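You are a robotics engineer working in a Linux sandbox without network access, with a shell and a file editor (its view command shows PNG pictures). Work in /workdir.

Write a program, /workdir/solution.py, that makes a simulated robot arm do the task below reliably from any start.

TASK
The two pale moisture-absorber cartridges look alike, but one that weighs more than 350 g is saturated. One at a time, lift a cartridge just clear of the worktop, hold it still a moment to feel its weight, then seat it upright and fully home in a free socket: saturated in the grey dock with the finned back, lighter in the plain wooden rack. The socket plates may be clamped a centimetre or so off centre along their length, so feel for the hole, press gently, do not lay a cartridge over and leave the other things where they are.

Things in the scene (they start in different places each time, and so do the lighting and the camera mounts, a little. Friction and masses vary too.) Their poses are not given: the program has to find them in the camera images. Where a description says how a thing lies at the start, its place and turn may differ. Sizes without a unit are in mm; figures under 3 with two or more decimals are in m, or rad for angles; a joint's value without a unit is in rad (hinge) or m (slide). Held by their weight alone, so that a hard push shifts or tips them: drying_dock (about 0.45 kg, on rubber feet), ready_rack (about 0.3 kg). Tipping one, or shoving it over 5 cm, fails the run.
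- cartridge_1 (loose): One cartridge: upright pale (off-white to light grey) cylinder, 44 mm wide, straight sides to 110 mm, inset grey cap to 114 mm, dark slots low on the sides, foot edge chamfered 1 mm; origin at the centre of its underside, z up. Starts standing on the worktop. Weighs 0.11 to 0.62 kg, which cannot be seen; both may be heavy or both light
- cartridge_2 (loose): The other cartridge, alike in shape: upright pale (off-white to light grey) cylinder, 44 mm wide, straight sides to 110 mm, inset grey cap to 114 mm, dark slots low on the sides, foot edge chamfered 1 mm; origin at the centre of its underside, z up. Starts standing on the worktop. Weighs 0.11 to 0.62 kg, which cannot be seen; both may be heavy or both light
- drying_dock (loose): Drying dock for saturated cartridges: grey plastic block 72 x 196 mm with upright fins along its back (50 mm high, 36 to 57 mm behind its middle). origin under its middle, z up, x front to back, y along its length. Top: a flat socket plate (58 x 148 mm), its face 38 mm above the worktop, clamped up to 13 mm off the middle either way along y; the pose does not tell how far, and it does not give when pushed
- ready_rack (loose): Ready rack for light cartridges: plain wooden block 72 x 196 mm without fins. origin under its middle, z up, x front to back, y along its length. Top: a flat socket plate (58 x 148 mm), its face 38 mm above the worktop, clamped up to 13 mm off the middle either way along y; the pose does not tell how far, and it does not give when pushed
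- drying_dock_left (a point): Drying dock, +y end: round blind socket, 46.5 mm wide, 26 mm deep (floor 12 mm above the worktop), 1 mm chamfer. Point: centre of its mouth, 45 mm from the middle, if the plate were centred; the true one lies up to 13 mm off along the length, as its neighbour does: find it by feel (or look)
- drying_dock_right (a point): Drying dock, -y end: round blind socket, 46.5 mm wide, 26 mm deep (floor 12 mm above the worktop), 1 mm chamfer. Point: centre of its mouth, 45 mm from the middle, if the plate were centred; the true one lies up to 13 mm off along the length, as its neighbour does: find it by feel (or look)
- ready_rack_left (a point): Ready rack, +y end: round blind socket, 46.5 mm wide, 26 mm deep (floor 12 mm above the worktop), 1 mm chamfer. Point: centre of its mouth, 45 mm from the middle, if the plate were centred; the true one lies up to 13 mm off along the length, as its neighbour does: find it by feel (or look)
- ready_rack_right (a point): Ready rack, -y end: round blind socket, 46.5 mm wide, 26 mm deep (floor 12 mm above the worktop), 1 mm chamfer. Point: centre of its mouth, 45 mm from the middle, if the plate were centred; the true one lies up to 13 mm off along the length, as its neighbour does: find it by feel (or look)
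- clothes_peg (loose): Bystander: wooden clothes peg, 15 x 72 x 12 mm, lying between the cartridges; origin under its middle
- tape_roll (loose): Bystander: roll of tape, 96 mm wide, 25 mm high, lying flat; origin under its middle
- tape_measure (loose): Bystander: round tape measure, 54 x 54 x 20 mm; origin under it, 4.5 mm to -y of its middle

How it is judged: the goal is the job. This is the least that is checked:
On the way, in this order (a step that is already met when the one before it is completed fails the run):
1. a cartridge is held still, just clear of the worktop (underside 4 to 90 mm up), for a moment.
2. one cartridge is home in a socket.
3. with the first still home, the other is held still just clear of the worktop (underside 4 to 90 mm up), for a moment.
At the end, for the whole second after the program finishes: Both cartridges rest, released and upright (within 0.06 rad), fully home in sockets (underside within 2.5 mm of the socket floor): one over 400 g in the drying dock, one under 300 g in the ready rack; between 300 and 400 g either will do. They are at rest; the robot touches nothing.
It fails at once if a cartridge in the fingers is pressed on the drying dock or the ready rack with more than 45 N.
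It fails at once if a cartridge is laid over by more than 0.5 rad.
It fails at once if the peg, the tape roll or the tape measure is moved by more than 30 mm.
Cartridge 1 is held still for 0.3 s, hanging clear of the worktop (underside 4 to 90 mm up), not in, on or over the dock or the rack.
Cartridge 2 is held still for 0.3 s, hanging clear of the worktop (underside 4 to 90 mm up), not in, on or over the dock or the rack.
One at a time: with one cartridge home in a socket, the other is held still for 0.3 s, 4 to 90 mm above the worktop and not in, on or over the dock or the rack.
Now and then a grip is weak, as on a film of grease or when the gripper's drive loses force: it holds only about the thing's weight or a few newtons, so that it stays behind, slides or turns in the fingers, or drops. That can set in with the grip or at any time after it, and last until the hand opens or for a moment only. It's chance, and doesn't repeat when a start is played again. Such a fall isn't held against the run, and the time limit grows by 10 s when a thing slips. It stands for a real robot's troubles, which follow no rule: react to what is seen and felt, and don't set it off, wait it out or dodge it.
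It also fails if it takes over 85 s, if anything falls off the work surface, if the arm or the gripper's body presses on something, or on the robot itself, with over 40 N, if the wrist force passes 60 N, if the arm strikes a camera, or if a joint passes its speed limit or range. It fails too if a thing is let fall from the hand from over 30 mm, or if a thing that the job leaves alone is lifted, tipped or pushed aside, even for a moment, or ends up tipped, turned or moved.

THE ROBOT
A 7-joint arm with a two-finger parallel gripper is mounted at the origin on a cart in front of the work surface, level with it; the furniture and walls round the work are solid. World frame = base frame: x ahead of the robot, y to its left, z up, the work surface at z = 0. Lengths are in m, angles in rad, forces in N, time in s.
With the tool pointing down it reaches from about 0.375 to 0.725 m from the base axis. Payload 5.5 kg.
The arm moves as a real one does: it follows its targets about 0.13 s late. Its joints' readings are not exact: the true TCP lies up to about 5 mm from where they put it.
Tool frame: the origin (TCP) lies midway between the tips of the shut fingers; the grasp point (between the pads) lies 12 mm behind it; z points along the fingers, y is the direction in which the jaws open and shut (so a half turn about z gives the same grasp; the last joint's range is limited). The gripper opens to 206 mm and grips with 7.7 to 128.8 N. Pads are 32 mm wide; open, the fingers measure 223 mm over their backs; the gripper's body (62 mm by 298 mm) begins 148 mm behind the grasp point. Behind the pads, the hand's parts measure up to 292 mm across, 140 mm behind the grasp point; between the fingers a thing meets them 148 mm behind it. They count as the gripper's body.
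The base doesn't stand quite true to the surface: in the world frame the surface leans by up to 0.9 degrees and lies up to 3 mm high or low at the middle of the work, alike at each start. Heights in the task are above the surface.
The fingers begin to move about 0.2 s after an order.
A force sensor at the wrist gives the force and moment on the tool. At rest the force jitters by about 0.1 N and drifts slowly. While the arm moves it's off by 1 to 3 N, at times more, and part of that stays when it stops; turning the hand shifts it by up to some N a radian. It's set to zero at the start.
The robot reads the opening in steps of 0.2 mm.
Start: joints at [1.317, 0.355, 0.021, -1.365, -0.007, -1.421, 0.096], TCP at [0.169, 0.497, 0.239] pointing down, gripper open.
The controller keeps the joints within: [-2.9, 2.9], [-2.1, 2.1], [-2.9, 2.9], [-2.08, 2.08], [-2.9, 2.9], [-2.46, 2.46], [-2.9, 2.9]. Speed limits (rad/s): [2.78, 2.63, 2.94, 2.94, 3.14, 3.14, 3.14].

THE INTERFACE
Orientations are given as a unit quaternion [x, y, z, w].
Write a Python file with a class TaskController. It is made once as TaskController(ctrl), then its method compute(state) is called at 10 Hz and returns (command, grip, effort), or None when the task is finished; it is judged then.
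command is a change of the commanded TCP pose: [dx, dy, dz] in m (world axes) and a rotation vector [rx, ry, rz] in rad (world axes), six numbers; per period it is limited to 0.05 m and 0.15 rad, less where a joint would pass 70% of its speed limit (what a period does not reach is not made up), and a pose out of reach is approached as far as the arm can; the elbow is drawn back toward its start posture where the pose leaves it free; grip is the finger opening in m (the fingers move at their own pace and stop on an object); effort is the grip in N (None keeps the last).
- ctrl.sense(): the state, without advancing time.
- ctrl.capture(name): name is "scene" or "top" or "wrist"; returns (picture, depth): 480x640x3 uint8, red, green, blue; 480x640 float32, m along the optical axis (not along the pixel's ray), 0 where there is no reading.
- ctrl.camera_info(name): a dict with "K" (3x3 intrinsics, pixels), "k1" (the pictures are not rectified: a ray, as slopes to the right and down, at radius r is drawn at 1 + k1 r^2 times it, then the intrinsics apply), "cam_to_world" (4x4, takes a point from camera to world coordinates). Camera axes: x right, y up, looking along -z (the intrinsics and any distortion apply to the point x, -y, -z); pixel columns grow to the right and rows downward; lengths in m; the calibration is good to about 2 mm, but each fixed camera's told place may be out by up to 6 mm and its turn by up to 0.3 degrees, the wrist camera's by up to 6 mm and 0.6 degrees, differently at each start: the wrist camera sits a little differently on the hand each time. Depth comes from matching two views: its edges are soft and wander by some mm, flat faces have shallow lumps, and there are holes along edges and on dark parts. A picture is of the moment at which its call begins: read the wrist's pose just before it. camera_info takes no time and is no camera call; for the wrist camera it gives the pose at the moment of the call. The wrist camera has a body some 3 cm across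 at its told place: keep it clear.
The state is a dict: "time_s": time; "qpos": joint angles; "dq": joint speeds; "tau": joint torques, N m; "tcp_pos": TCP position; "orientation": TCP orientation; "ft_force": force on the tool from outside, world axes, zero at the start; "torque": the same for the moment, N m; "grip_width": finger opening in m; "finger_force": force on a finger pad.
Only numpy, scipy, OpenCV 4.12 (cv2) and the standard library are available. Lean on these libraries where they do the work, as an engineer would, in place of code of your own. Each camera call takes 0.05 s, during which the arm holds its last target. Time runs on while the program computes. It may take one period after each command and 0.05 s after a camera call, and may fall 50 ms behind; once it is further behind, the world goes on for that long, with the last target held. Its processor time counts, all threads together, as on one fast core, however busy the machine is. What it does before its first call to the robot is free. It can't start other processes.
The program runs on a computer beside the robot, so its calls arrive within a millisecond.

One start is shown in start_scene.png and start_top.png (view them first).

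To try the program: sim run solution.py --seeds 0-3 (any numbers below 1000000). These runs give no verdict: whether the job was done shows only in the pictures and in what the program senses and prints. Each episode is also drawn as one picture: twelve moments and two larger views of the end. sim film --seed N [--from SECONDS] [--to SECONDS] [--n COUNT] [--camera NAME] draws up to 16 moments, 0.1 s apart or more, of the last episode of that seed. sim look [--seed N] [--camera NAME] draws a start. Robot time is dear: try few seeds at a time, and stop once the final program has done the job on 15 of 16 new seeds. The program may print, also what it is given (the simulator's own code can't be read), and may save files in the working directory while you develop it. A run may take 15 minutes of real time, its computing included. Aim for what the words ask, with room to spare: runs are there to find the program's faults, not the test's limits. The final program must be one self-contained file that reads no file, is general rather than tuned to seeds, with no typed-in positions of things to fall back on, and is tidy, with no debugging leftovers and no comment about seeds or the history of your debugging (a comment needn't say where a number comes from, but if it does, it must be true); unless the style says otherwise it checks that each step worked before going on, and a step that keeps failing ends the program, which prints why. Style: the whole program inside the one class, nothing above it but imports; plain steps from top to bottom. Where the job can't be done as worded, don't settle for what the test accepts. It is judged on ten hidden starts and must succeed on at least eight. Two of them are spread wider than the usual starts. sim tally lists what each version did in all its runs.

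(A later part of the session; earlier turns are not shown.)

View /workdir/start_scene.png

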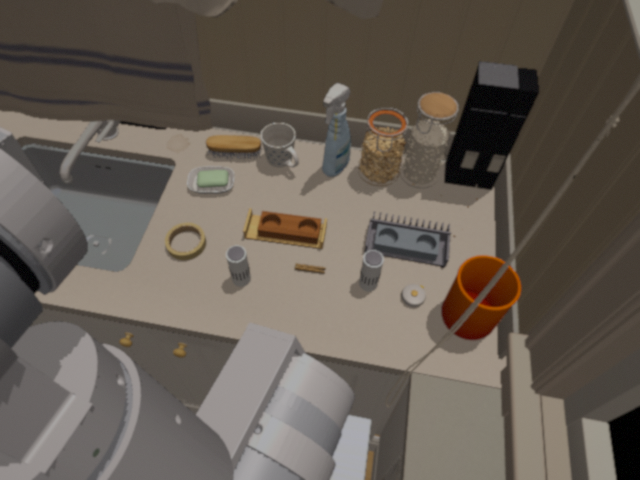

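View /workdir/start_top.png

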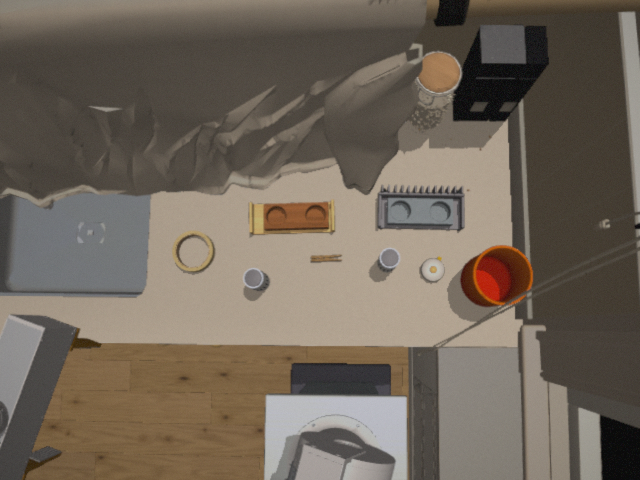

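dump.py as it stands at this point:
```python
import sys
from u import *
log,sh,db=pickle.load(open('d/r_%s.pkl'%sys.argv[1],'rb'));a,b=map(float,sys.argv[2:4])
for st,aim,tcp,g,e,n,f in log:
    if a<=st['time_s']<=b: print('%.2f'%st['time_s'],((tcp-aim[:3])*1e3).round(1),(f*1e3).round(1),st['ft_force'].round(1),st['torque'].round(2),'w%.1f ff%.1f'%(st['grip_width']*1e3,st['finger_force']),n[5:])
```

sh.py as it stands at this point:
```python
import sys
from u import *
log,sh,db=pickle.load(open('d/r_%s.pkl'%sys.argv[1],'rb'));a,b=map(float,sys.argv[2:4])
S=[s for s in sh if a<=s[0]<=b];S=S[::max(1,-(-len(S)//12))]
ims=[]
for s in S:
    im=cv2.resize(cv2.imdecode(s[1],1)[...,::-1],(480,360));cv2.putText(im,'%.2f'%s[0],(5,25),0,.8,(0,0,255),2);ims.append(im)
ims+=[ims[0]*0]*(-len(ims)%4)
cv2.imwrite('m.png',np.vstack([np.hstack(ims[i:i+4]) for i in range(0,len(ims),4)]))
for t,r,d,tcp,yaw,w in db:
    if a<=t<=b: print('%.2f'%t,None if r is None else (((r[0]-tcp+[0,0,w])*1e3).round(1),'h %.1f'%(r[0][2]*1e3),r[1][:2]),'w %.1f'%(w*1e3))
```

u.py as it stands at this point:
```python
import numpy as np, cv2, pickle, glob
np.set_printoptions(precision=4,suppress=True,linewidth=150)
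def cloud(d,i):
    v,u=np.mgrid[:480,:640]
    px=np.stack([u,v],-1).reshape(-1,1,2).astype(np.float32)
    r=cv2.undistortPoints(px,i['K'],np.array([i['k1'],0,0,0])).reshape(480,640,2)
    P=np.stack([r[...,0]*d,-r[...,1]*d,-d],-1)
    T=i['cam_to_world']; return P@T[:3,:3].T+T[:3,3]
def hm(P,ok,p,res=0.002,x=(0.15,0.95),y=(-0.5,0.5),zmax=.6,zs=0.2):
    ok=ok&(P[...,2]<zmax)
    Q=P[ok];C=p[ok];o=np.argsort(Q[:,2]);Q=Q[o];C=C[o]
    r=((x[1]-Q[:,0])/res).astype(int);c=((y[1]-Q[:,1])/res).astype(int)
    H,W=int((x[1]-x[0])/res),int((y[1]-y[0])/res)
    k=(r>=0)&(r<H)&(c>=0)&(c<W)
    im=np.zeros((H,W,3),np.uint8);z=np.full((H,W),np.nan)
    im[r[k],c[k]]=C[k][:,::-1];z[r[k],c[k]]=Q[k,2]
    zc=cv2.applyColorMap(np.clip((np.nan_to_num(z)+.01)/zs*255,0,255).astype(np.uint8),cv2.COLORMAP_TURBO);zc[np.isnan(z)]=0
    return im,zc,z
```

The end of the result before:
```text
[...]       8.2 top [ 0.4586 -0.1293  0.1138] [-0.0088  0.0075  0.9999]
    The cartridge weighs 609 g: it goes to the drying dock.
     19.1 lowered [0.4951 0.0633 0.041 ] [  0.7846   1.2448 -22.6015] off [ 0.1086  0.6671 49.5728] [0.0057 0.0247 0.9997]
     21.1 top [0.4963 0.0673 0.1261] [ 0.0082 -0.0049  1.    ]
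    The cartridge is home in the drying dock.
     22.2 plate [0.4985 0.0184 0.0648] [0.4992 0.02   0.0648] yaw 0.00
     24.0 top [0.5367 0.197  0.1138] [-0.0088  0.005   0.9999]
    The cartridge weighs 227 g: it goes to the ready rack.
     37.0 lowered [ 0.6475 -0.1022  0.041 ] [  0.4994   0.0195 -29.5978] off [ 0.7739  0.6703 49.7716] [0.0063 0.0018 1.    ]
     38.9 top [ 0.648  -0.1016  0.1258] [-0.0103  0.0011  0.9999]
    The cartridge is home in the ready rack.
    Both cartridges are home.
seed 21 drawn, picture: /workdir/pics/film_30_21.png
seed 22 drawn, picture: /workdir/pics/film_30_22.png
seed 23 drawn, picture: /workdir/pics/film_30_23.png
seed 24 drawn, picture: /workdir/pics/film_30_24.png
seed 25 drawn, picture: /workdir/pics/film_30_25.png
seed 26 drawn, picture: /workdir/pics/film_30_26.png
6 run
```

```bash
cd /workdir; python3 dump.py 2954989 30.5 37.5; echo; python3 dump.py 3159973 15 19.3;echo; python3 dump.py 2969456 11.5 14.3;python3 sh.py 2969456 11 16;python3 sh.py 3159973 13 19; python3 sh.py 2954989 30 44; python3 -c "
from u import *
log,_,_=pickle.load(open('d/r_2954989.pkl','rb'))
for st,aim,*_ in log:
  if 30.5<st['time_s']<36 and int(st['time_s']*10)%3==0: print(st['time_s'],st['qpos'],aim,st['orientation'],st['tau'].round(0))"
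```

View /workdir/m.png

View /workdir/pics/film_30_25.png

```text
30.50 [0.9 2.  0.2] [ 382.3 -214.   111. ] [-0.1 -0.1  0.4] [-0.01 -0.   -0.  ] w109.9 ff0.0 find_again/find_again/look_down/settle
30.60 [0.7 1.4 0.3] [ 382.  -214.6  111.1] [-0.4  0.2  0.6] [-0.01  0.01 -0.01] w109.9 ff0.0 find_again/find_again/look_down/settle
30.70 [0.4 0.9 0.4] [ 381.8 -215.1  111.2] [-0.1  0.3  0.4] [-0.02  0.   -0.01] w109.9 ff0.0 find_again/find_again/look_down/settle
30.80 [-1.3  0.4  0.4] [ 381.7 -215.3  110.7] [-0.1  0.2  0.2] [-0.    0.02 -0.01] w109.9 ff0.0 pick_and_weigh/move
30.95 [-4.4 -0.3  0.4] [ 381.7 -215.4  110.7] [-0.2 -0.   0.4] [-0.03 -0.02 -0.01] w109.9 ff0.0 pick_and_weigh/move
31.05 [-5.5 -0.2  0.3] [ 382.2 -215.1  110.6] [-0.4  0.1  0.4] [-0.05  0.02 -0.01] w109.9 ff0.0 pick_and_weigh/move
31.15 [-3.8  0.8  2.9] [ 384.  -214.1  110.7] [-1.1  0.3 -0.4] [-0.    0.05 -0.01] w94.3 ff0.0 pick_and_weigh/move
31.25 [-0.5  0.8 10.8] [ 387.2 -214.   111.5] [-0.  -0.   1.1] [-0.01 -0.06 -0.01] w86.1 ff0.0 pick_and_weigh/move
31.35 [ 1.2  0.4 20. ] [ 389.  -214.5  110.3] [-1.3  0.5  1.8] [0.04 0.06 0.  ] w85.2 ff0.0 pick_and_weigh/move
31.45 [ 4.3 -1.6 27.9] [ 392.  -216.5  105.2] [ 0.2 -0.4  2.4] [-0.05 -0.1   0.  ] w85.0 ff0.0 pick_and_weigh/move
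31.55 [ 2.5 -1.8 31.3] [ 390.3 -216.6   94.2] [0.1 0.8 1.1] [-0.01 -0.01  0.  ] w85.0 ff0.0 pick_and_weigh/move
31.65 [-0.3 -1.6 32.3] [ 387.4 -216.5   80.3] [-0.8  0.3  0.6] [ 0.03  0.04 -0.  ] w85.0 ff0.0 pick_and_weigh/move
31.75 [-1.1 -1.9 32.4] [ 386.6 -216.8   65.9] [-0.4  0.4  0.8] [-0.   -0.01  0.  ] w85.0 ff0.0 pick_and_weigh/move
31.85 [-1.  -1.8 30.7] [ 386.7 -216.6   51.3] [0.1 0.3 0.2] [ 0.   -0.01  0.  ] w85.0 ff0.0 pick_and_weigh/move
31.95 [-1.2 -1.6 26.6] [ 386.5 -216.5   36.7] [-1.1  0.   0.8] [-0.01  0.   -0.03] w85.0 ff0.0 pick_and_weigh/move
32.05 [-1.7 -1.4 20.3] [ 386.  -216.2   23.3] [-0.4 -0.2 -0.3] [-0.02  0.01 -0.  ] w85.0 ff0.0 pick_and_weigh/move
32.15 [-1.9 -1.  11.7] [ 385.8 -215.8   12.2] [ 0.3 -0.7  0.2] [-0.01  0.01  0.01] w85.0 ff0.0 pick_and_weigh/move
32.25 [-1.6 -0.2  4.1] [ 386.1 -215.1    4.6] [-0.1  0.1 -0.6] [-0.   -0.    0.01] w85.0 ff0.0 pick_and_weigh/settle
32.35 [-1.   0.   0.8] [ 386.7 -214.8    1.3] [ 0.1 -0.2 -0.3] [-0.01  0.01  0.01] w85.0 ff0.0 pick_and_weigh/settle
32.45 [-0.2 -0.1  0.5] [ 387.6 -214.9    0.9] [0.1 0.1 0.8] [-0.01 -0.   -0.  ] w85.0 ff0.0 pick_and_weigh/settle
32.55 [ 0.2 -0.   0.4] [ 387.9 -214.9    0.9] [-0.1  0.1  0.7] [ 0.    0.02 -0.  ] w85.0 ff0.0 pick_and_weigh/mean_force
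32.65 [0.3 0.1 0.4] [ 388.1 -214.8    0.9] [-0.2  0.1  0.7] [-0.  0. -0.] w85.0 ff0.0 pick_and_weigh/mean_force
32.75 [0.4 0.1 0.3] [ 388.2 -214.7    0.8] [-0.1  0.   0.8] [ 0.    0.02 -0.  ] w85.0 ff0.0 pick_and_weigh/mean_force
32.85 [0.4 0.2 0.3] [ 388.1 -214.7    0.8] [ 0.1 -0.   0.8] [-0.01  0.01 -0.  ] w85.0 ff0.0 pick_and_weigh/mean_force
32.95 [0.1 0.4 0.1] [ 387.8 -214.5    0.6] [-0.2  0.1  0.8] [-0.01  0.01  0.01] w85.0 ff0.0 pick_and_weigh/mean_force
33.05 [-0.1  0.5 -0.1] [ 387.6 -214.3    0.4] [-0.2  0.   0.6] [-0.01  0.03 -0.01] w85.0 ff0.0 pick_and_weigh/jaws
33.15 [-0.1  0.6 -0.1] [ 387.6 -214.2    0.4] [-0.1  0.   0.6] [-0.01  0.   -0.  ] w85.0 ff0.0 pick_and_weigh/jaws
33.25 [-0.1  0.7 -0.1] [ 387.6 -214.2    0.4] [-0.1  0.   0.6] [-0.02  0.02 -0.  ] w85.0 ff0.0 pick_and_weigh/jaws
33.35 [-0.1  0.7 -0.2] [ 387.6 -214.1    0.3] [-0.3  0.   0.6] [-0.02  0.03 -0.  ] w69.2 ff0.0 pick_and_weigh/jaws
33.45 [-0.1  0.8 -0.2] [ 387.6 -214.     0.2] [-0.3 -0.2  0.5] [-0.03  0.03 -0.  ] w44.8 ff0.0 pick_and_weigh/jaws
33.55 [-0.1  0.8 -0.3] [ 387.6 -214.     0.2] [-0.8 -0.3  3.5] [-0.09  0.15  0.  ] w42.6 ff40.0 pick_and_weigh/jaws
33.65 [-0.1  0.9 -1. ] [ 383.  -201.1   -0.6] [-0.2 -0.  -2.2] [-0.01  0.03 -0.01] w42.6 ff40.0 pick_and_weigh/move
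33.80 [-0.   1.1 -2.8] [ 383.  -200.9   -0.4] [-0.2  0.1 -2.4] [0.   0.04 0.01] w42.6 ff40.0 pick_and_weigh/move
33.90 [ 0.3  1.  -5. ] [ 383.4 -200.9    0.1] [-0.3  0.  -2.6] [-0.01  0.02  0.02] w42.6 ff40.0 pick_and_weigh/move
34.00 [ 0.9  0.9 -6.8] [ 384.  -201.1    1.3] [ 1.3 -0.4 -2.3] [-0.1  -0.16 -0.01] w42.6 ff40.0 pick_and_weigh/move
34.10 [-1.2  1.5 -7.3] [ 381.9 -200.4    3.5] [-1.1  0.9 -3.1] [0.02 0.11 0.01] w42.6 ff40.0 pick_and_weigh/move
34.20 [-0.8  1.1 -5.8] [ 382.2 -200.9    7. ] [-0.4  0.2 -2.5] [-0.01  0.02  0.  ] w42.6 ff40.0 pick_and_weigh/move
34.30 [ 0.5  0.3 -3. ] [ 383.6 -201.6   10.6] [ 0.3 -0.2 -1.7] [-0.01 -0.02 -0.  ] w42.6 ff40.0 pick_and_weigh/move
34.40 [ 0.8  0.1 -0.6] [ 383.9 -201.9   13. ] [-0.6  0.2 -2. ] [-0.   -0.02  0.01] w42.6 ff40.0 pick_and_weigh/settle
34.50 [0.6 0.3 0.3] [ 383.7 -201.7   13.9] [-0.4  0.1 -2.5] [ 0.01 -0.   -0.02] w42.6 ff40.0 pick_and_weigh/settle
34.60 [0.4 0.7 0.4] [ 383.5 -201.3   14. ] [-0.3  0.4 -2.6] [-0.01  0.01 -0.  ] w42.6 ff40.0 pick_and_weigh/mean_force
34.70 [0.3 0.5 0.4] [ 383.4 -201.4   14. ] [-0.3  0.2 -2.3] [ 0.01  0.02 -0.01] w42.6 ff40.0 pick_and_weigh/mean_force
34.80 [0.2 0.4 0.4] [ 383.2 -201.6   14. ] [-0.3  0.1 -2.6] [-0.    0.03  0.  ] w42.6 ff40.0 pick_and_weigh/mean_force
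34.90 [0.1 0.3 0.3] [ 383.2 -201.7   14. ] [-0.3  0.1 -2.5] [0.   0.01 0.01] w42.6 ff40.0 pick_and_weigh/mean_force
35.00 [0.2 0.3 0.3] [ 383.3 -201.7   13.9] [-0.3  0.  -2.4] [-0.    0.02 -0.02] w42.6 ff40.0 pick_and_weigh/mean_force
35.10 [0.2 0.3 0.3] [ 383.3 -201.6   13.9] [-0.3  0.  -2.5] [-0.01  0.01 -0.  ] w42.6 ff40.0 pick_and_weigh/mean_force
35.20 [0.3 0.3 0.3] [ 383.4 -201.7   13.9] [-0.4  0.2 -2.5] [ 0.01  0.04 -0.  ] w42.6 ff40.0 pick_and_weigh/mean_force
35.30 [0.4 0.3 0.5] [ 383.2 -203.2   14.2] [-0.2 -0.2 -2.6] [ 0.02  0.02 -0.  ] w42.6 ff40.0 pick_and_weigh/lower/lower/mean_force
35.50 [0.6 0.2 0.7] [ 383.3 -203.3   14.4] [-0.1  0.1 -2.6] [-0.01  0.01 -0.  ] w42.6 ff40.0 pick_and_weigh/lower/lower/mean_force
35.60 [0.6 0.2 2.7] [ 383.3 -203.3   14.4] [ 0.  -0.  -2.7] [ 0.    0.02 -0.  ] w42.6 ff40.0 pick_and_weigh/lower/lower
35.70 [0.6 0.2 4.6] [ 383.4 -203.3   14.3] [-0.1 -0.  -2.5] [0.01 0.02 0.  ] w42.6 ff40.0 pick_and_weigh/lower/lower
35.80 [0.7 0.3 6.6] [ 383.4 -203.2   14.3] [ 0.5 -0.1 -2.5] [-0.01 -0.05  0.  ] w42.6 ff40.0 pick_and_weigh/lower/lower
35.90 [ 1.4 -0.1  7.9] [ 384.1 -203.6   13.6] [ 0.2  0.1 -2. ] [ 0.01 -0.03 -0.01] w42.6 ff40.0 pick_and_weigh/lower/lower
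36.00 [ 1.3 -0.4  7.6] [ 384.  -203.8   11.3] [ 0.1 -0.4 -2.4] [ 0.01  0.   -0.  ] w42.6 ff40.0 pick_and_weigh/lower/lower
36.10 [ 0.2 -0.2  5. ] [ 382.9 -203.7    8. ] [-0.3 -0.2 -2.9] [ 0.01  0.03 -0.01] w42.6 ff40.0 pick_and_weigh/lower/lower
36.20 [-0.4 -0.2  2.7] [ 382.4 -203.7    5.2] [ 0.   0.1 -2.9] [ 0.    0.01 -0.  ] w42.6 ff40.0 pick_and_weigh/lower/lower
36.30 [-0.6 -0.3  1.9] [ 382.2 -203.7    3.7] [-0.6 -0.  -3.1] [ 0.02  0.01 -0.  ] w42.6 ff40.0 pick_and_weigh/lower/lower
36.40 [-0.2 -0.5  1.9] [ 382.5 -203.9    3.2] [-0.6 -0.1 -2.8] [ 0.01 -0.01  0.01] w42.6 ff40.0 pick_and_weigh/lower/lower
36.50 [ 0.1 -0.5  2.1] [ 382.8 -203.9    2.8] [-0.4 -0.2 -2.6] [ 0.01  0.01 -0.01] w42.6 ff40.0 pick_and_weigh/lower/lower
36.60 [ 0.2 -0.1  2. ] [ 382.9 -203.5    2.1] [-0.5  0.1 -2.4] [-0.    0.   -0.01] w42.6 ff40.0 pick_and_weigh/lower/lower
36.70 [0.1 0.1 1.8] [ 382.8 -203.3    1.3] [-0.3  0.2 -2.7] [-0.01  0.   -0.01] w42.6 ff40.0 pick_and_weigh/lower/lower
36.80 [0.1 0.2 1.8] [ 382.8 -203.2    0.6] [-0.3  0.2 -2.4] [ 0.    0.01 -0.01] w42.6 ff40.0 pick_and_weigh/lower/lower
36.90 [0.1 0.3 1.7] [ 382.9 -203.2    0. ] [-0.3  0.2 -2.2] [-0.    0.02 -0.01] w42.6 ff40.0 pick_and_weigh/lower/lower
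37.00 [0.1 0.3 0.2] [ 382.9 -203.2   -0.6] [-0.7  0.1  1.4] [-0.09  0.05 -0.01] w42.6 ff40.0 pick_and_weigh/lower/lower
37.10 [0.2 0.1 0.1] [ 382.9 -203.3   -0.7] [-2.7  0.8 19.8] [0.28 0.54 0.03] w42.6 ff40.0 pick_and_weigh/jaws
37.20 [0.2 0.1 0.1] [ 382.9 -203.3   -0.7] [-2.4  1.2 19.5] [0.42 0.47 0.03] w42.6 ff40.0 pick_and_weigh/jaws
37.30 [0.2 0.1 0.1] [ 382.9 -203.3   -0.7] [-2.5  1.2 19.6] [0.42 0.47 0.03] w42.6 ff40.0 pick_and_weigh/jaws
37.40 [0.2 0.3 0.1] [ 383.  -203.2   -0.8] [-0.1 -0.1  1.1] [-0.02 -0.04  0.  ] w58.1 ff0.0 pick_and_weigh/jaws
37.50 [0.4 0.5 0. ] [ 383.1 -203.    -0.8] [-0.3  0.2  0.6] [ 0.    0.02 -0.  ] w65.0 ff0.0 pick_and_weigh/jaws

15.11 [-0.6 -4.3  4.4] [609.  -87.9  63.5] [ 0.3  0.9 -5.2] [ 0.1  -0.09  0.01] w42.6 ff39.9 insert/move
15.21 [ 0.4 -2.4  6.4] [610.  -86.   62.7] [ 0.7  0.5 -5.4] [ 0.08 -0.02 -0.01] w42.6 ff39.9 insert/move
15.31 [ 0.2 -2.1  8.9] [609.8 -85.7  61.5] [-0.3 -0.1 -5.7] [-0.08  0.07 -0.01] w42.6 ff39.9 insert/move
15.41 [ 0.1  0.1 10.8] [609.7 -83.5  59.7] [-1.1 -0.5 -4. ] [-0.03  0.13  0.01] w42.6 ff39.9 insert/move
15.51 [0.9 2.9 9.3] [610.5 -80.7  55.4] [ 0.2  0.8 -5.1] [ 0.   -0.08  0.02] w42.6 ff39.9 insert/move
15.61 [-0.2  4.   5.4] [609.4 -79.6  50.4] [-0.5  0.5 -5.3] [0.04 0.04 0.  ] w42.6 ff39.9 insert/move
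15.71 [-1.   2.9  2.9] [608.  -80.9  46.9] [-0.4 -0.3 -6.3] [0.   0.04 0.  ] w42.6 ff39.9 insert/move
15.86 [-0.8  1.1  3.2] [608.6 -82.6  45.3] [-0.3  0.2 -5.1] [0.01 0.04 0.  ] w43.0 ff14.0 insert/move
15.96 [-0.1  0.3  3.9] [609.5 -83.3  44.9] [-0.3 -0.3 -5.2] [-0.04  0.03  0.01] w43.0 ff14.0 insert/move
16.06 [0.4 0.3 2.5] [610.  -83.3  43.5] [ 0.1  0.5 -5.2] [-0.   -0.05 -0.  ] w43.0 ff14.0 insert/settle
16.16 [-0.   0.5  0.7] [609.6 -83.1  41.7] [-0.5  0.1 -6. ] [0.   0.04 0.  ] w43.0 ff14.0 insert/settle
16.26 [-0.3  0.5  0. ] [609.3 -83.1  41. ] [-0.2 -0.  -5.8] [-0.01  0.04  0.01] w43.0 ff14.0 insert/settle
16.36 [-0.1  0.4 -0.3] [609.5 -83.2  40.7] [ 0.2 -0.1 -5.6] [-0.02  0.01 -0.  ] w43.0 ff14.0 insert/lower/lower/mean_force
16.46 [-0.1  0.4 -0.6] [609.5 -83.2  40.4] [-0.2  0.2 -5.7] [-0.03  0.02  0.  ] w43.0 ff14.0 insert/lower/lower/mean_force
16.56 [-0.4  0.4 -0.5] [609.2 -83.2  39.9] [ 0.   0.5 -5.7] [-0.03  0.02  0.02] w43.0 ff14.0 insert/lower/lower
16.66 [-0.5  0.4 -0.3] [609.1 -83.2  39.5] [-0.1  0.3 -5.5] [-0.02  0.03 -0.  ] w43.0 ff14.0 insert/lower/lower
16.76 [-0.5  0.4 -0.3] [609.1 -83.2  38.9] [-0.2  0.4 -5.4] [-0.01 -0.01  0.  ] w43.0 ff14.0 insert/lower/lower
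16.86 [-0.6  0.4 -0.2] [609.  -83.2  38.4] [-0.3  0.4 -5.6] [-0.01  0.01 -0.  ] w43.0 ff14.0 insert/lower/lower
16.96 [-0.4  0.4  0.5] [609.2 -83.2  38.5] [-0.4  0.1 -5.6] [-0.01  0.01  0.01] w43.0 ff14.0 insert/lower/lower
17.06 [-0.   0.4  1.2] [609.6 -83.2  38.6] [-0.3  0.2 -5.3] [-0.02  0.01  0.01] w43.0 ff14.0 insert/lower/lower
17.16 [0.1 0.4 1.6] [609.7 -83.2  38.4] [-0.5  0.2 -5.3] [-0.02  0.01  0.01] w43.0 ff14.0 insert/lower/lower
17.26 [0.1 0.4 1.7] [609.7 -83.2  37.9] [-0.4  0.2 -5.4] [-0.02  0.03  0.02] w43.0 ff14.0 insert/lower/lower
17.36 [0.1 0.4 1.7] [609.7 -83.2  37.3] [-0.1  0.3 -5.6] [-0.03  0.02  0.01] w43.0 ff14.0 insert/lower/lower
17.46 [0.1 0.4 1.7] [609.7 -83.2  36.7] [-0.4  0.1 -5.6] [-0.02  0.02  0.01] w43.0 ff14.0 insert/lower/lower
17.56 [0.2 0.4 1.8] [609.8 -83.2  36.2] [-0.2  0.1 -5.4] [-0.01  0.02  0.02] w43.0 ff14.0 insert/lower/lower
17.66 [0.2 0.4 3.3] [609.8 -83.2  35.7] [ 0.1 -0.  -5.4] [-0.01  0.03  0.01] w43.0 ff14.0 insert/lower/lower
17.76 [0.4 0.4 4.7] [610.  -83.2  35.1] [ 0.1 -0.1 -5.1] [-0.02  0.02  0.02] w43.0 ff14.0 insert/lower/lower
17.86 [0.8 0.3 5.8] [610.4 -83.3  34.2] [-0.1  0.1 -5.1] [0.01 0.01 0.02] w43.0 ff14.0 insert/lower/lower
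17.96 [0.9 0.3 6.6] [610.5 -83.3  33. ] [-0.6  0.3 -5.2] [0.   0.05 0.  ] w43.0 ff14.0 insert/lower/lower
18.06 [1.1 0.3 7.4] [610.7 -83.3  31.8] [-0.4  0.3 -5. ] [0.   0.02 0.  ] w43.0 ff14.0 insert/lower/lower
18.16 [1.2 0.3 7.3] [610.8 -83.3  29.7] [-0.7  0.3 -5.3] [-0.01  0.03  0.02] w43.0 ff14.0 insert/lower/lower
18.26 [0.8 0.3 6.3] [610.4 -83.3  26.7] [-0.2  0.4 -5.6] [-0.02  0.02 -0.  ] w43.0 ff14.0 insert/lower/lower
18.36 [0.3 0.4 5.3] [609.9 -83.2  23.7] [ 0.3  0.3 -5.8] [-0.    0.03  0.  ] w43.0 ff14.0 insert/lower/lower
18.46 [0.1 0.4 4.8] [609.7 -83.2  21.2] [ 0.2  0.  -5. ] [-0.02  0.03 -0.01] w43.0 ff14.0 insert/lower/lower
18.56 [0.2 0.4 4.8] [609.8 -83.2  19.2] [ 0.7  0.1 -5. ] [-0.01  0.02 -0.01] w43.0 ff14.0 insert/lower/lower
18.66 [0.5 0.5 0.7] [610.1 -83.1  17.9] [-4.9  4.8 29. ] [1.58 1.36 0.05] w43.0 ff14.0 insert/lower/lower
18.76 [1.  0.5 0.5] [610.4 -83.2  12.8] [-6.3  4.7 30.8] [1.48 1.8  0.02] w43.0 ff14.0 release/jaws
18.91 [1.1 0.4 0.4] [610.5 -83.2  12.8] [-6.1  4.2 28.9] [1.38 1.72 0.04] w43.0 ff14.0 release/jaws
19.01 [1.2 0.4 0.4] [610.6 -83.2  12.7] [-5.8  4.  29.3] [1.31 1.66 0.03] w43.0 ff14.0 release/jaws
19.11 [1.1 0.3 0.2] [610.4 -83.4  12.5] [0.5 0.  0.7] [-0.02 -0.03 -0.  ] w58.2 ff0.0 release/jaws
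19.21 [ 0.9  0.2 -0. ] [610.2 -83.4  12.3] [-0.3  0.3  0. ] [-0.    0.02  0.01] w65.0 ff0.0 release/jaws

11.50 [0.2 0.4 0.4] [ 496.3 -135.5   14.9] [-0.2 -0.4 -4.6] [-0.02  0.02  0.02] w42.6 ff39.8 pick_and_weigh/mean_force
11.60 [0.1 0.4 0.4] [ 496.3 -135.5   14.9] [-0.3 -0.3 -4.5] [-0.02  0.01  0.02] w42.6 ff39.8 pick_and_weigh/mean_force
11.70 [0.1 0.4 0.4] [ 496.3 -135.5   14.9] [-0.3 -0.3 -4.6] [-0.    0.02 -0.  ] w42.6 ff39.8 pick_and_weigh/mean_force
11.80 [0.2 0.4 0.3] [ 496.3 -135.5   14.9] [-0.3 -0.4 -4.6] [-0.02  0.02 -0.  ] w42.6 ff39.8 pick_and_weigh/mean_force
11.90 [0.2 0.4 0.3] [ 496.3 -135.5   14.9] [-0.2 -0.4 -4.5] [-0.02  0.   -0.01] w42.6 ff39.8 pick_and_weigh/mean_force
12.00 [0.2 0.4 0.3] [ 496.3 -135.5   14.9] [-0.3 -0.3 -4.5] [-0.03  0.02  0.  ] w42.6 ff39.8 pick_and_weigh/mean_force
12.10 [ 0.2  0.4 -3. ] [ 496.3 -135.7   14.8] [-0.2 -0.2 -4.6] [-0.02  0.02  0.01] w42.6 ff39.8 carry/move
12.35 [ -0.1   0.4 -11.2] [ 496.  -135.6   15. ] [ 0.  -0.5 -5.2] [-0.02 -0.01 -0.  ] w42.6 ff39.8 carry/move
12.50 [ -0.9   0.6 -18.6] [ 495.2 -135.5   18.4] [ 0.6 -0.3 -5.8] [-0.04 -0.04  0.01] w42.6 ff39.8 carry/move
12.65 [  0.1   0.4 -20.7] [ 496.2 -135.7   27.2] [ 0.9 -1.1 -5.6] [-0.06 -0.11  0.  ] w42.6 ff39.8 carry/move
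12.80 [  0.9   0.2 -17.8] [ 497.  -135.8   38.5] [ 0.7 -0.4 -4.9] [-0.05 -0.11  0.01] w42.6 ff39.8 carry/move
12.95 [  0.9   0.2 -10.5] [ 497.  -135.8   49.1] [ 0.4 -0.7 -4.5] [-0.04 -0.08  0.01] w42.6 ff39.8 carry/move
13.10 [ 0.9  0.3 -0.6] [ 497.2 -136.1   53.1] [-0.2  0.2 -4.8] [-0.04 -0.01  0.04] w42.6 ff40.0 set_down/move
13.35 [0.5 0.5 7.9] [ 496.6 -136.    56.2] [-0.2 -0.2 -4.9] [-0.02  0.   -0.  ] w43.0 ff14.0 set_down/move
13.45 [ 0.6  0.7 15.5] [ 496.6 -136.    56.1] [-0.7 -0.1 -4.3] [0.   0.11 0.01] w43.0 ff14.0 set_down/move
13.55 [ 3.   0.3 22.2] [ 498.9 -136.6   54. ] [ 1.1 -0.7 -2.6] [-0.03 -0.1   0.01] w43.0 ff14.0 set_down/move
13.65 [ 2.9  0.2 23.1] [ 498.7 -136.9   46.2] [ 0.4 -1.  -4.9] [-0.02 -0.03  0.02] w43.0 ff14.0 set_down/move
13.75 [ 0.6  0.4 19.8] [ 496.2 -136.9   35.2] [-0.4 -0.2 -5.2] [0.01 0.09 0.01] w43.0 ff14.0 set_down/move
13.85 [-0.5  0.3 14.9] [ 495.  -137.1   24.9] [-0.1 -0.6 -5.3] [-0.01  0.06  0.01] w43.0 ff14.0 set_down/move
13.95 [-0.4  0.5  8.8] [ 495.1 -137.    16.8] [-0.2 -0.7 -5. ] [-0.02  0.01  0.02] w43.0 ff14.0 set_down/move
14.05 [-0.2  1.1  3.1] [ 495.3 -136.4   11.1] [-0.2  0.1 -5.4] [-0.01 -0.   -0.  ] w43.0 ff14.0 set_down/settle
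14.15 [-0.   1.3  0.4] [ 495.5 -136.2    8.4] [-0.4  0.2 -5.3] [-0.02  0.02  0.02] w43.0 ff14.0 set_down/settle
14.25 [0.3 1.1 0.2] [ 495.8 -136.4    8.2] [-0.4 -0.  -5. ] [-0.01  0.01  0.02] w43.0 ff14.0 set_down/settle
12.10 (array([-0.4,  0.4, 50.2]), 'h 128.8', array([0.0009, 0.0138])) w 2.2
12.10 (array([-0.5,  0.2, 50.2]), 'h 128.8', array([0.0022, 0.0156])) w 2.2
12.10 (array([-0.4,  0.4, 50.2]), 'h 128.8', array([0.0002, 0.016 ])) w 2.2
12.35 (array([-0.4,  0.3, 50.2]), 'h 129.0', array([-0.0053,  0.019 ])) w 2.2
12.50 (array([-0.2,  0.3, 50.2]), 'h 132.4', array([0.0005, 0.0185])) w 2.2
12.65 (array([-0.4,  0.3, 50.2]), 'h 141.3', array([0.0017, 0.0155])) w 2.2
12.80 (array([-0.6,  0.2, 50.2]), 'h 152.5', array([-0.0042,  0.0179])) w 2.2
12.95 (array([-0.5,  0.3, 50.2]), 'h 163.1', array([-0.005 ,  0.0152])) w 2.3
13.10 (array([-0.5, -0. , 46.4]), 'h 167.1', array([-0.0019, -0.0051])) w 2.3
13.10 (array([-0.5, -0.2, 46.4]), 'h 168.6', array([-0.0013,  0.0029])) w 2.3
13.10 (array([-0.4, -0.2, 46.4]), 'h 169.6', array([-0.0014,  0.0049])) w 2.3
14.45 (array([-0.4, -0.2, 46.4]), 'h 122.4', array([0.    , 0.0015])) w 2.2
13.01 (array([-0.5, -0.3, 50.4]), 'h 159.4', array([-0.0087,  0.0027])) w -2.4
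13.16 (array([-0.6, -0.4, 50.4]), 'h 169.9', array([0.0006, 0.0039])) w -2.4
13.31 (array([-0.4, -0.2, 50.4]), 'h 174.0', array([-0.0061,  0.0003])) w -2.4
13.46 (array([-0.5, -0.3, 50.4]), 'h 174.5', array([-0.0062,  0.0039])) w -2.4
13.61 (array([-0.7, -0.2, 50.4]), 'h 176.3', array([-0.0078,  0.0031])) w -2.4
13.76 (array([-0.8, -0.3, 50.5]), 'h 176.9', array([-0.0067,  0.0071])) w -2.4
13.91 (array([-0.8, -0.2, 50.5]), 'h 176.9', array([-0.0125,  0.0095])) w -2.4
14.06 (array([-0.9, -0. , 50.5]), 'h 177.0', array([-0.0054,  0.0076])) w -2.4
14.21 (array([-1. , -0.2, 50.5]), 'h 177.2', array([-0.0042,  0.0086])) w -2.5
14.36 (array([-1. , -0. , 50.5]), 'h 177.3', array([-0.0128,  0.0109])) w -2.5
14.51 (array([-1.2, -0. , 50.5]), 'h 177.4', array([-0.0068,  0.0113])) w -2.5
14.66 (array([-1.1, -0.1, 50.6]), 'h 177.5', array([-0.01  ,  0.0133])) w -2.5
14.81 (array([-1.4, -0.1, 50.6]), 'h 177.6', array([-0.004 ,  0.0104])) w -2.5
14.96 (array([-1.3,  0.1, 50.6]), 'h 177.7', array([-0.0029,  0.007 ])) w -2.6
15.71 (array([-1.1, -0.3, 50.6]), 'h 160.9', array([-0.0002,  0.0041])) w -2.6
18.76 (array([-1.3, -0.3, 45.6]), 'h 126.8', array([-0.0025,  0.0025])) w -2.6
30.80 (array([  8. ,   1.6, -60.3]), 'h 114.1', array([0.0129, 0.0053])) w 1.0
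33.65 (array([-0.6,  9.1, 54. ]), 'h 113.3', array([ 0.0126, -0.0366])) w 5.5
35.30 (array([-1.6,  7.8, 53.6]), 'h 128.3', array([ 0.0146, -0.0333])) w 4.9
35.30 (array([-1.1,  8. , 53.6]), 'h 128.2', array([ 0.0112, -0.0335])) w 5.1
38.80 (array([-0.6,  9. , 54.3]), 'h 113.4', array([ 0.0129, -0.0387])) w 5.4
40.45 (array([-0.8,  7.6, 53.8]), 'h 128.0', array([ 0.0164, -0.03  ])) w 4.8
40.45 (array([-1.2,  8.1, 54. ]), 'h 128.0', array([ 0.0169, -0.0334])) w 5.0
40.45 (array([-0.4,  7.4, 53.7]), 'h 127.9', array([ 0.0157, -0.0309])) w 4.7
40.70 (array([-1.3,  8.1, 54.1]), 'h 128.2', array([ 0.0244, -0.033 ])) w 5.0
40.85 (array([-0.4,  6.7, 53.4]), 'h 131.8', array([ 0.0178, -0.0241])) w 4.3
41.00 (array([-0.4,  6.2, 53.2]), 'h 140.7', array([ 0.0116, -0.0249])) w 4.1
41.15 (array([ 1. ,  2.4, 51.6]), 'h 152.5', array([ 0.0133, -0.0065])) w 2.1
41.15 (array([ 2.1,  0.7, 50.8]), 'h 156.4', array([-0.0028,  0.0044])) w 1.1
42.25 (array([-0.6,  8.6, 54.3]), 'h 121.4', array([ 0.015 , -0.0369])) w 5.5
30.6 [-0.2744  0.2586 -0.1849 -1.6991  0.0623 -1.1883  0.571 ] [ 0.3787 -0.2164  0.175  -1.0472] [ 0.8659 -0.5001 -0.0001 -0.0054] [-18. -81.  10.  17.  -7.   5.   1.]
30.95 [-0.2826  0.2559 -0.1745 -1.7017  0.0569 -1.188   0.5748] [ 0.3835 -0.2155  0.175  -1.0472] [ 0.8659 -0.5002 -0.0001 -0.0044] [-18. -75.  11.  20.  -7.   5.   0.]
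31.25 [-0.2857  0.2567 -0.1616 -1.6967  0.0542 -1.188   0.5843] [ 0.3851 -0.2153  0.1654 -1.0472] [ 0.8662 -0.4997  0.0016 -0.0049] [-20.  -9.   7.  31.  -7.   3.   0.]
31.55 [-0.2905  0.2764 -0.1561 -1.7224  0.0539 -1.1401  0.5852] [ 0.3851 -0.2153  0.1275 -1.0472] [ 0.8658 -0.5004  0.0029 -0.0035] [-19.  -5.   9.   9.  -1.   6.  -1.]
31.85 [-0.2952  0.321  -0.1513 -1.7945  0.0594 -1.0305  0.5769] [ 0.3851 -0.2153  0.0852 -1.0472] [ 0.8663 -0.4996 -0.0002 -0.0016] [-19. -15.   9.  15.   3.   6.  -1.]
32.15 [-0.3005  0.3706 -0.1458 -1.85    0.0708 -0.9285  0.5668] [ 0.3851 -0.2153  0.0651 -1.0472] [ 0.8663 -0.4995 -0.0015 -0.0019] [-18. -39.   8.  19.   4.   5.  -1.]
32.45 [-0.3028  0.3863 -0.1431 -1.8638  0.0781 -0.8967  0.5626] [ 0.3851 -0.2153  0.0651 -1.0472] [ 0.8661 -0.4999 -0.0004 -0.0036] [-18. -43.   8.  15.   3.   5.  -1.]
32.75 [-0.3035  0.3863 -0.142  -1.8638  0.0786 -0.896   0.5625] [ 0.3851 -0.2153  0.0651 -1.0472] [ 0.8661 -0.4999 -0.0001 -0.004 ] [-19. -53.   8.  12.   3.   5.  -0.]
33.05 [-0.3044  0.3863 -0.1409 -1.8649  0.0786 -0.8959  0.5625] [ 0.3851 -0.2153  0.0651 -1.0472] [ 0.8661 -0.4998 -0.0007 -0.0042] [-18. -65.   8.  13.   3.   5.  -0.]
33.35 [-0.3052  0.3863 -0.1399 -1.8651  0.0786 -0.8959  0.5625] [ 0.3851 -0.2153  0.0651 -1.0472] [ 0.8661 -0.4998 -0.0008 -0.0043] [-18. -80.   8.  13.   1.   5.   1.]
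33.65 [-0.3059  0.3862 -0.1391 -1.8653  0.0786 -0.8959  0.5637] [ 0.3851 -0.2153  0.0659 -1.0472] [ 0.8658 -0.5003 -0.0009 -0.0045] [-18. -93.   8.  12.  -2.   5.   1.]
33.9 [-0.3062  0.3839 -0.1383 -1.8659  0.0786 -0.8959  0.5645] [ 0.3851 -0.2153  0.0706 -1.0472] [ 0.8657 -0.5005 -0.0001 -0.0049] [-18. -98.   7.  21.  -5.   1.   0.]
34.2 [-0.3063  0.3727 -0.1383 -1.8594  0.0749 -0.9145  0.5672] [ 0.3851 -0.2153  0.0783 -1.0472] [ 0.8658 -0.5004 -0.0005 -0.0045] [-17. -91.   8.  35.  -7.  -5.   1.]
34.5 [-0.3063  0.3639 -0.1378 -1.8489  0.0717 -0.9315  0.5694] [ 0.3851 -0.2153  0.0791 -1.0472] [ 0.866  -0.5     0.0005 -0.0043] [-20. -85.   8.  32.  -7.  -5.   1.]
34.8 [-0.3075  0.3638 -0.1365 -1.8489  0.0708 -0.9327  0.5701] [ 0.3851 -0.2153  0.0791 -1.0472] [ 0.866  -0.5001 -0.0001 -0.0042] [-18. -88.   8.  32.  -7.  -5.   1.]
35.1 [-0.3083  0.3638 -0.1353 -1.8489  0.0702 -0.9328  0.5706] [ 0.3851 -0.2153  0.0791 -1.0472] [ 0.866  -0.5    -0.0002 -0.0042] [-19. -94.   8.  31.  -7.  -5.   0.]
35.7 [-0.3096  0.3628 -0.1335 -1.8489  0.0694 -0.9328  0.5713] [ 0.3851 -0.2153  0.0751 -1.0472] [ 0.866  -0.5     0.0002 -0.0043] [-19. -77.   8.  21.  -7.  -2.   0.]
```

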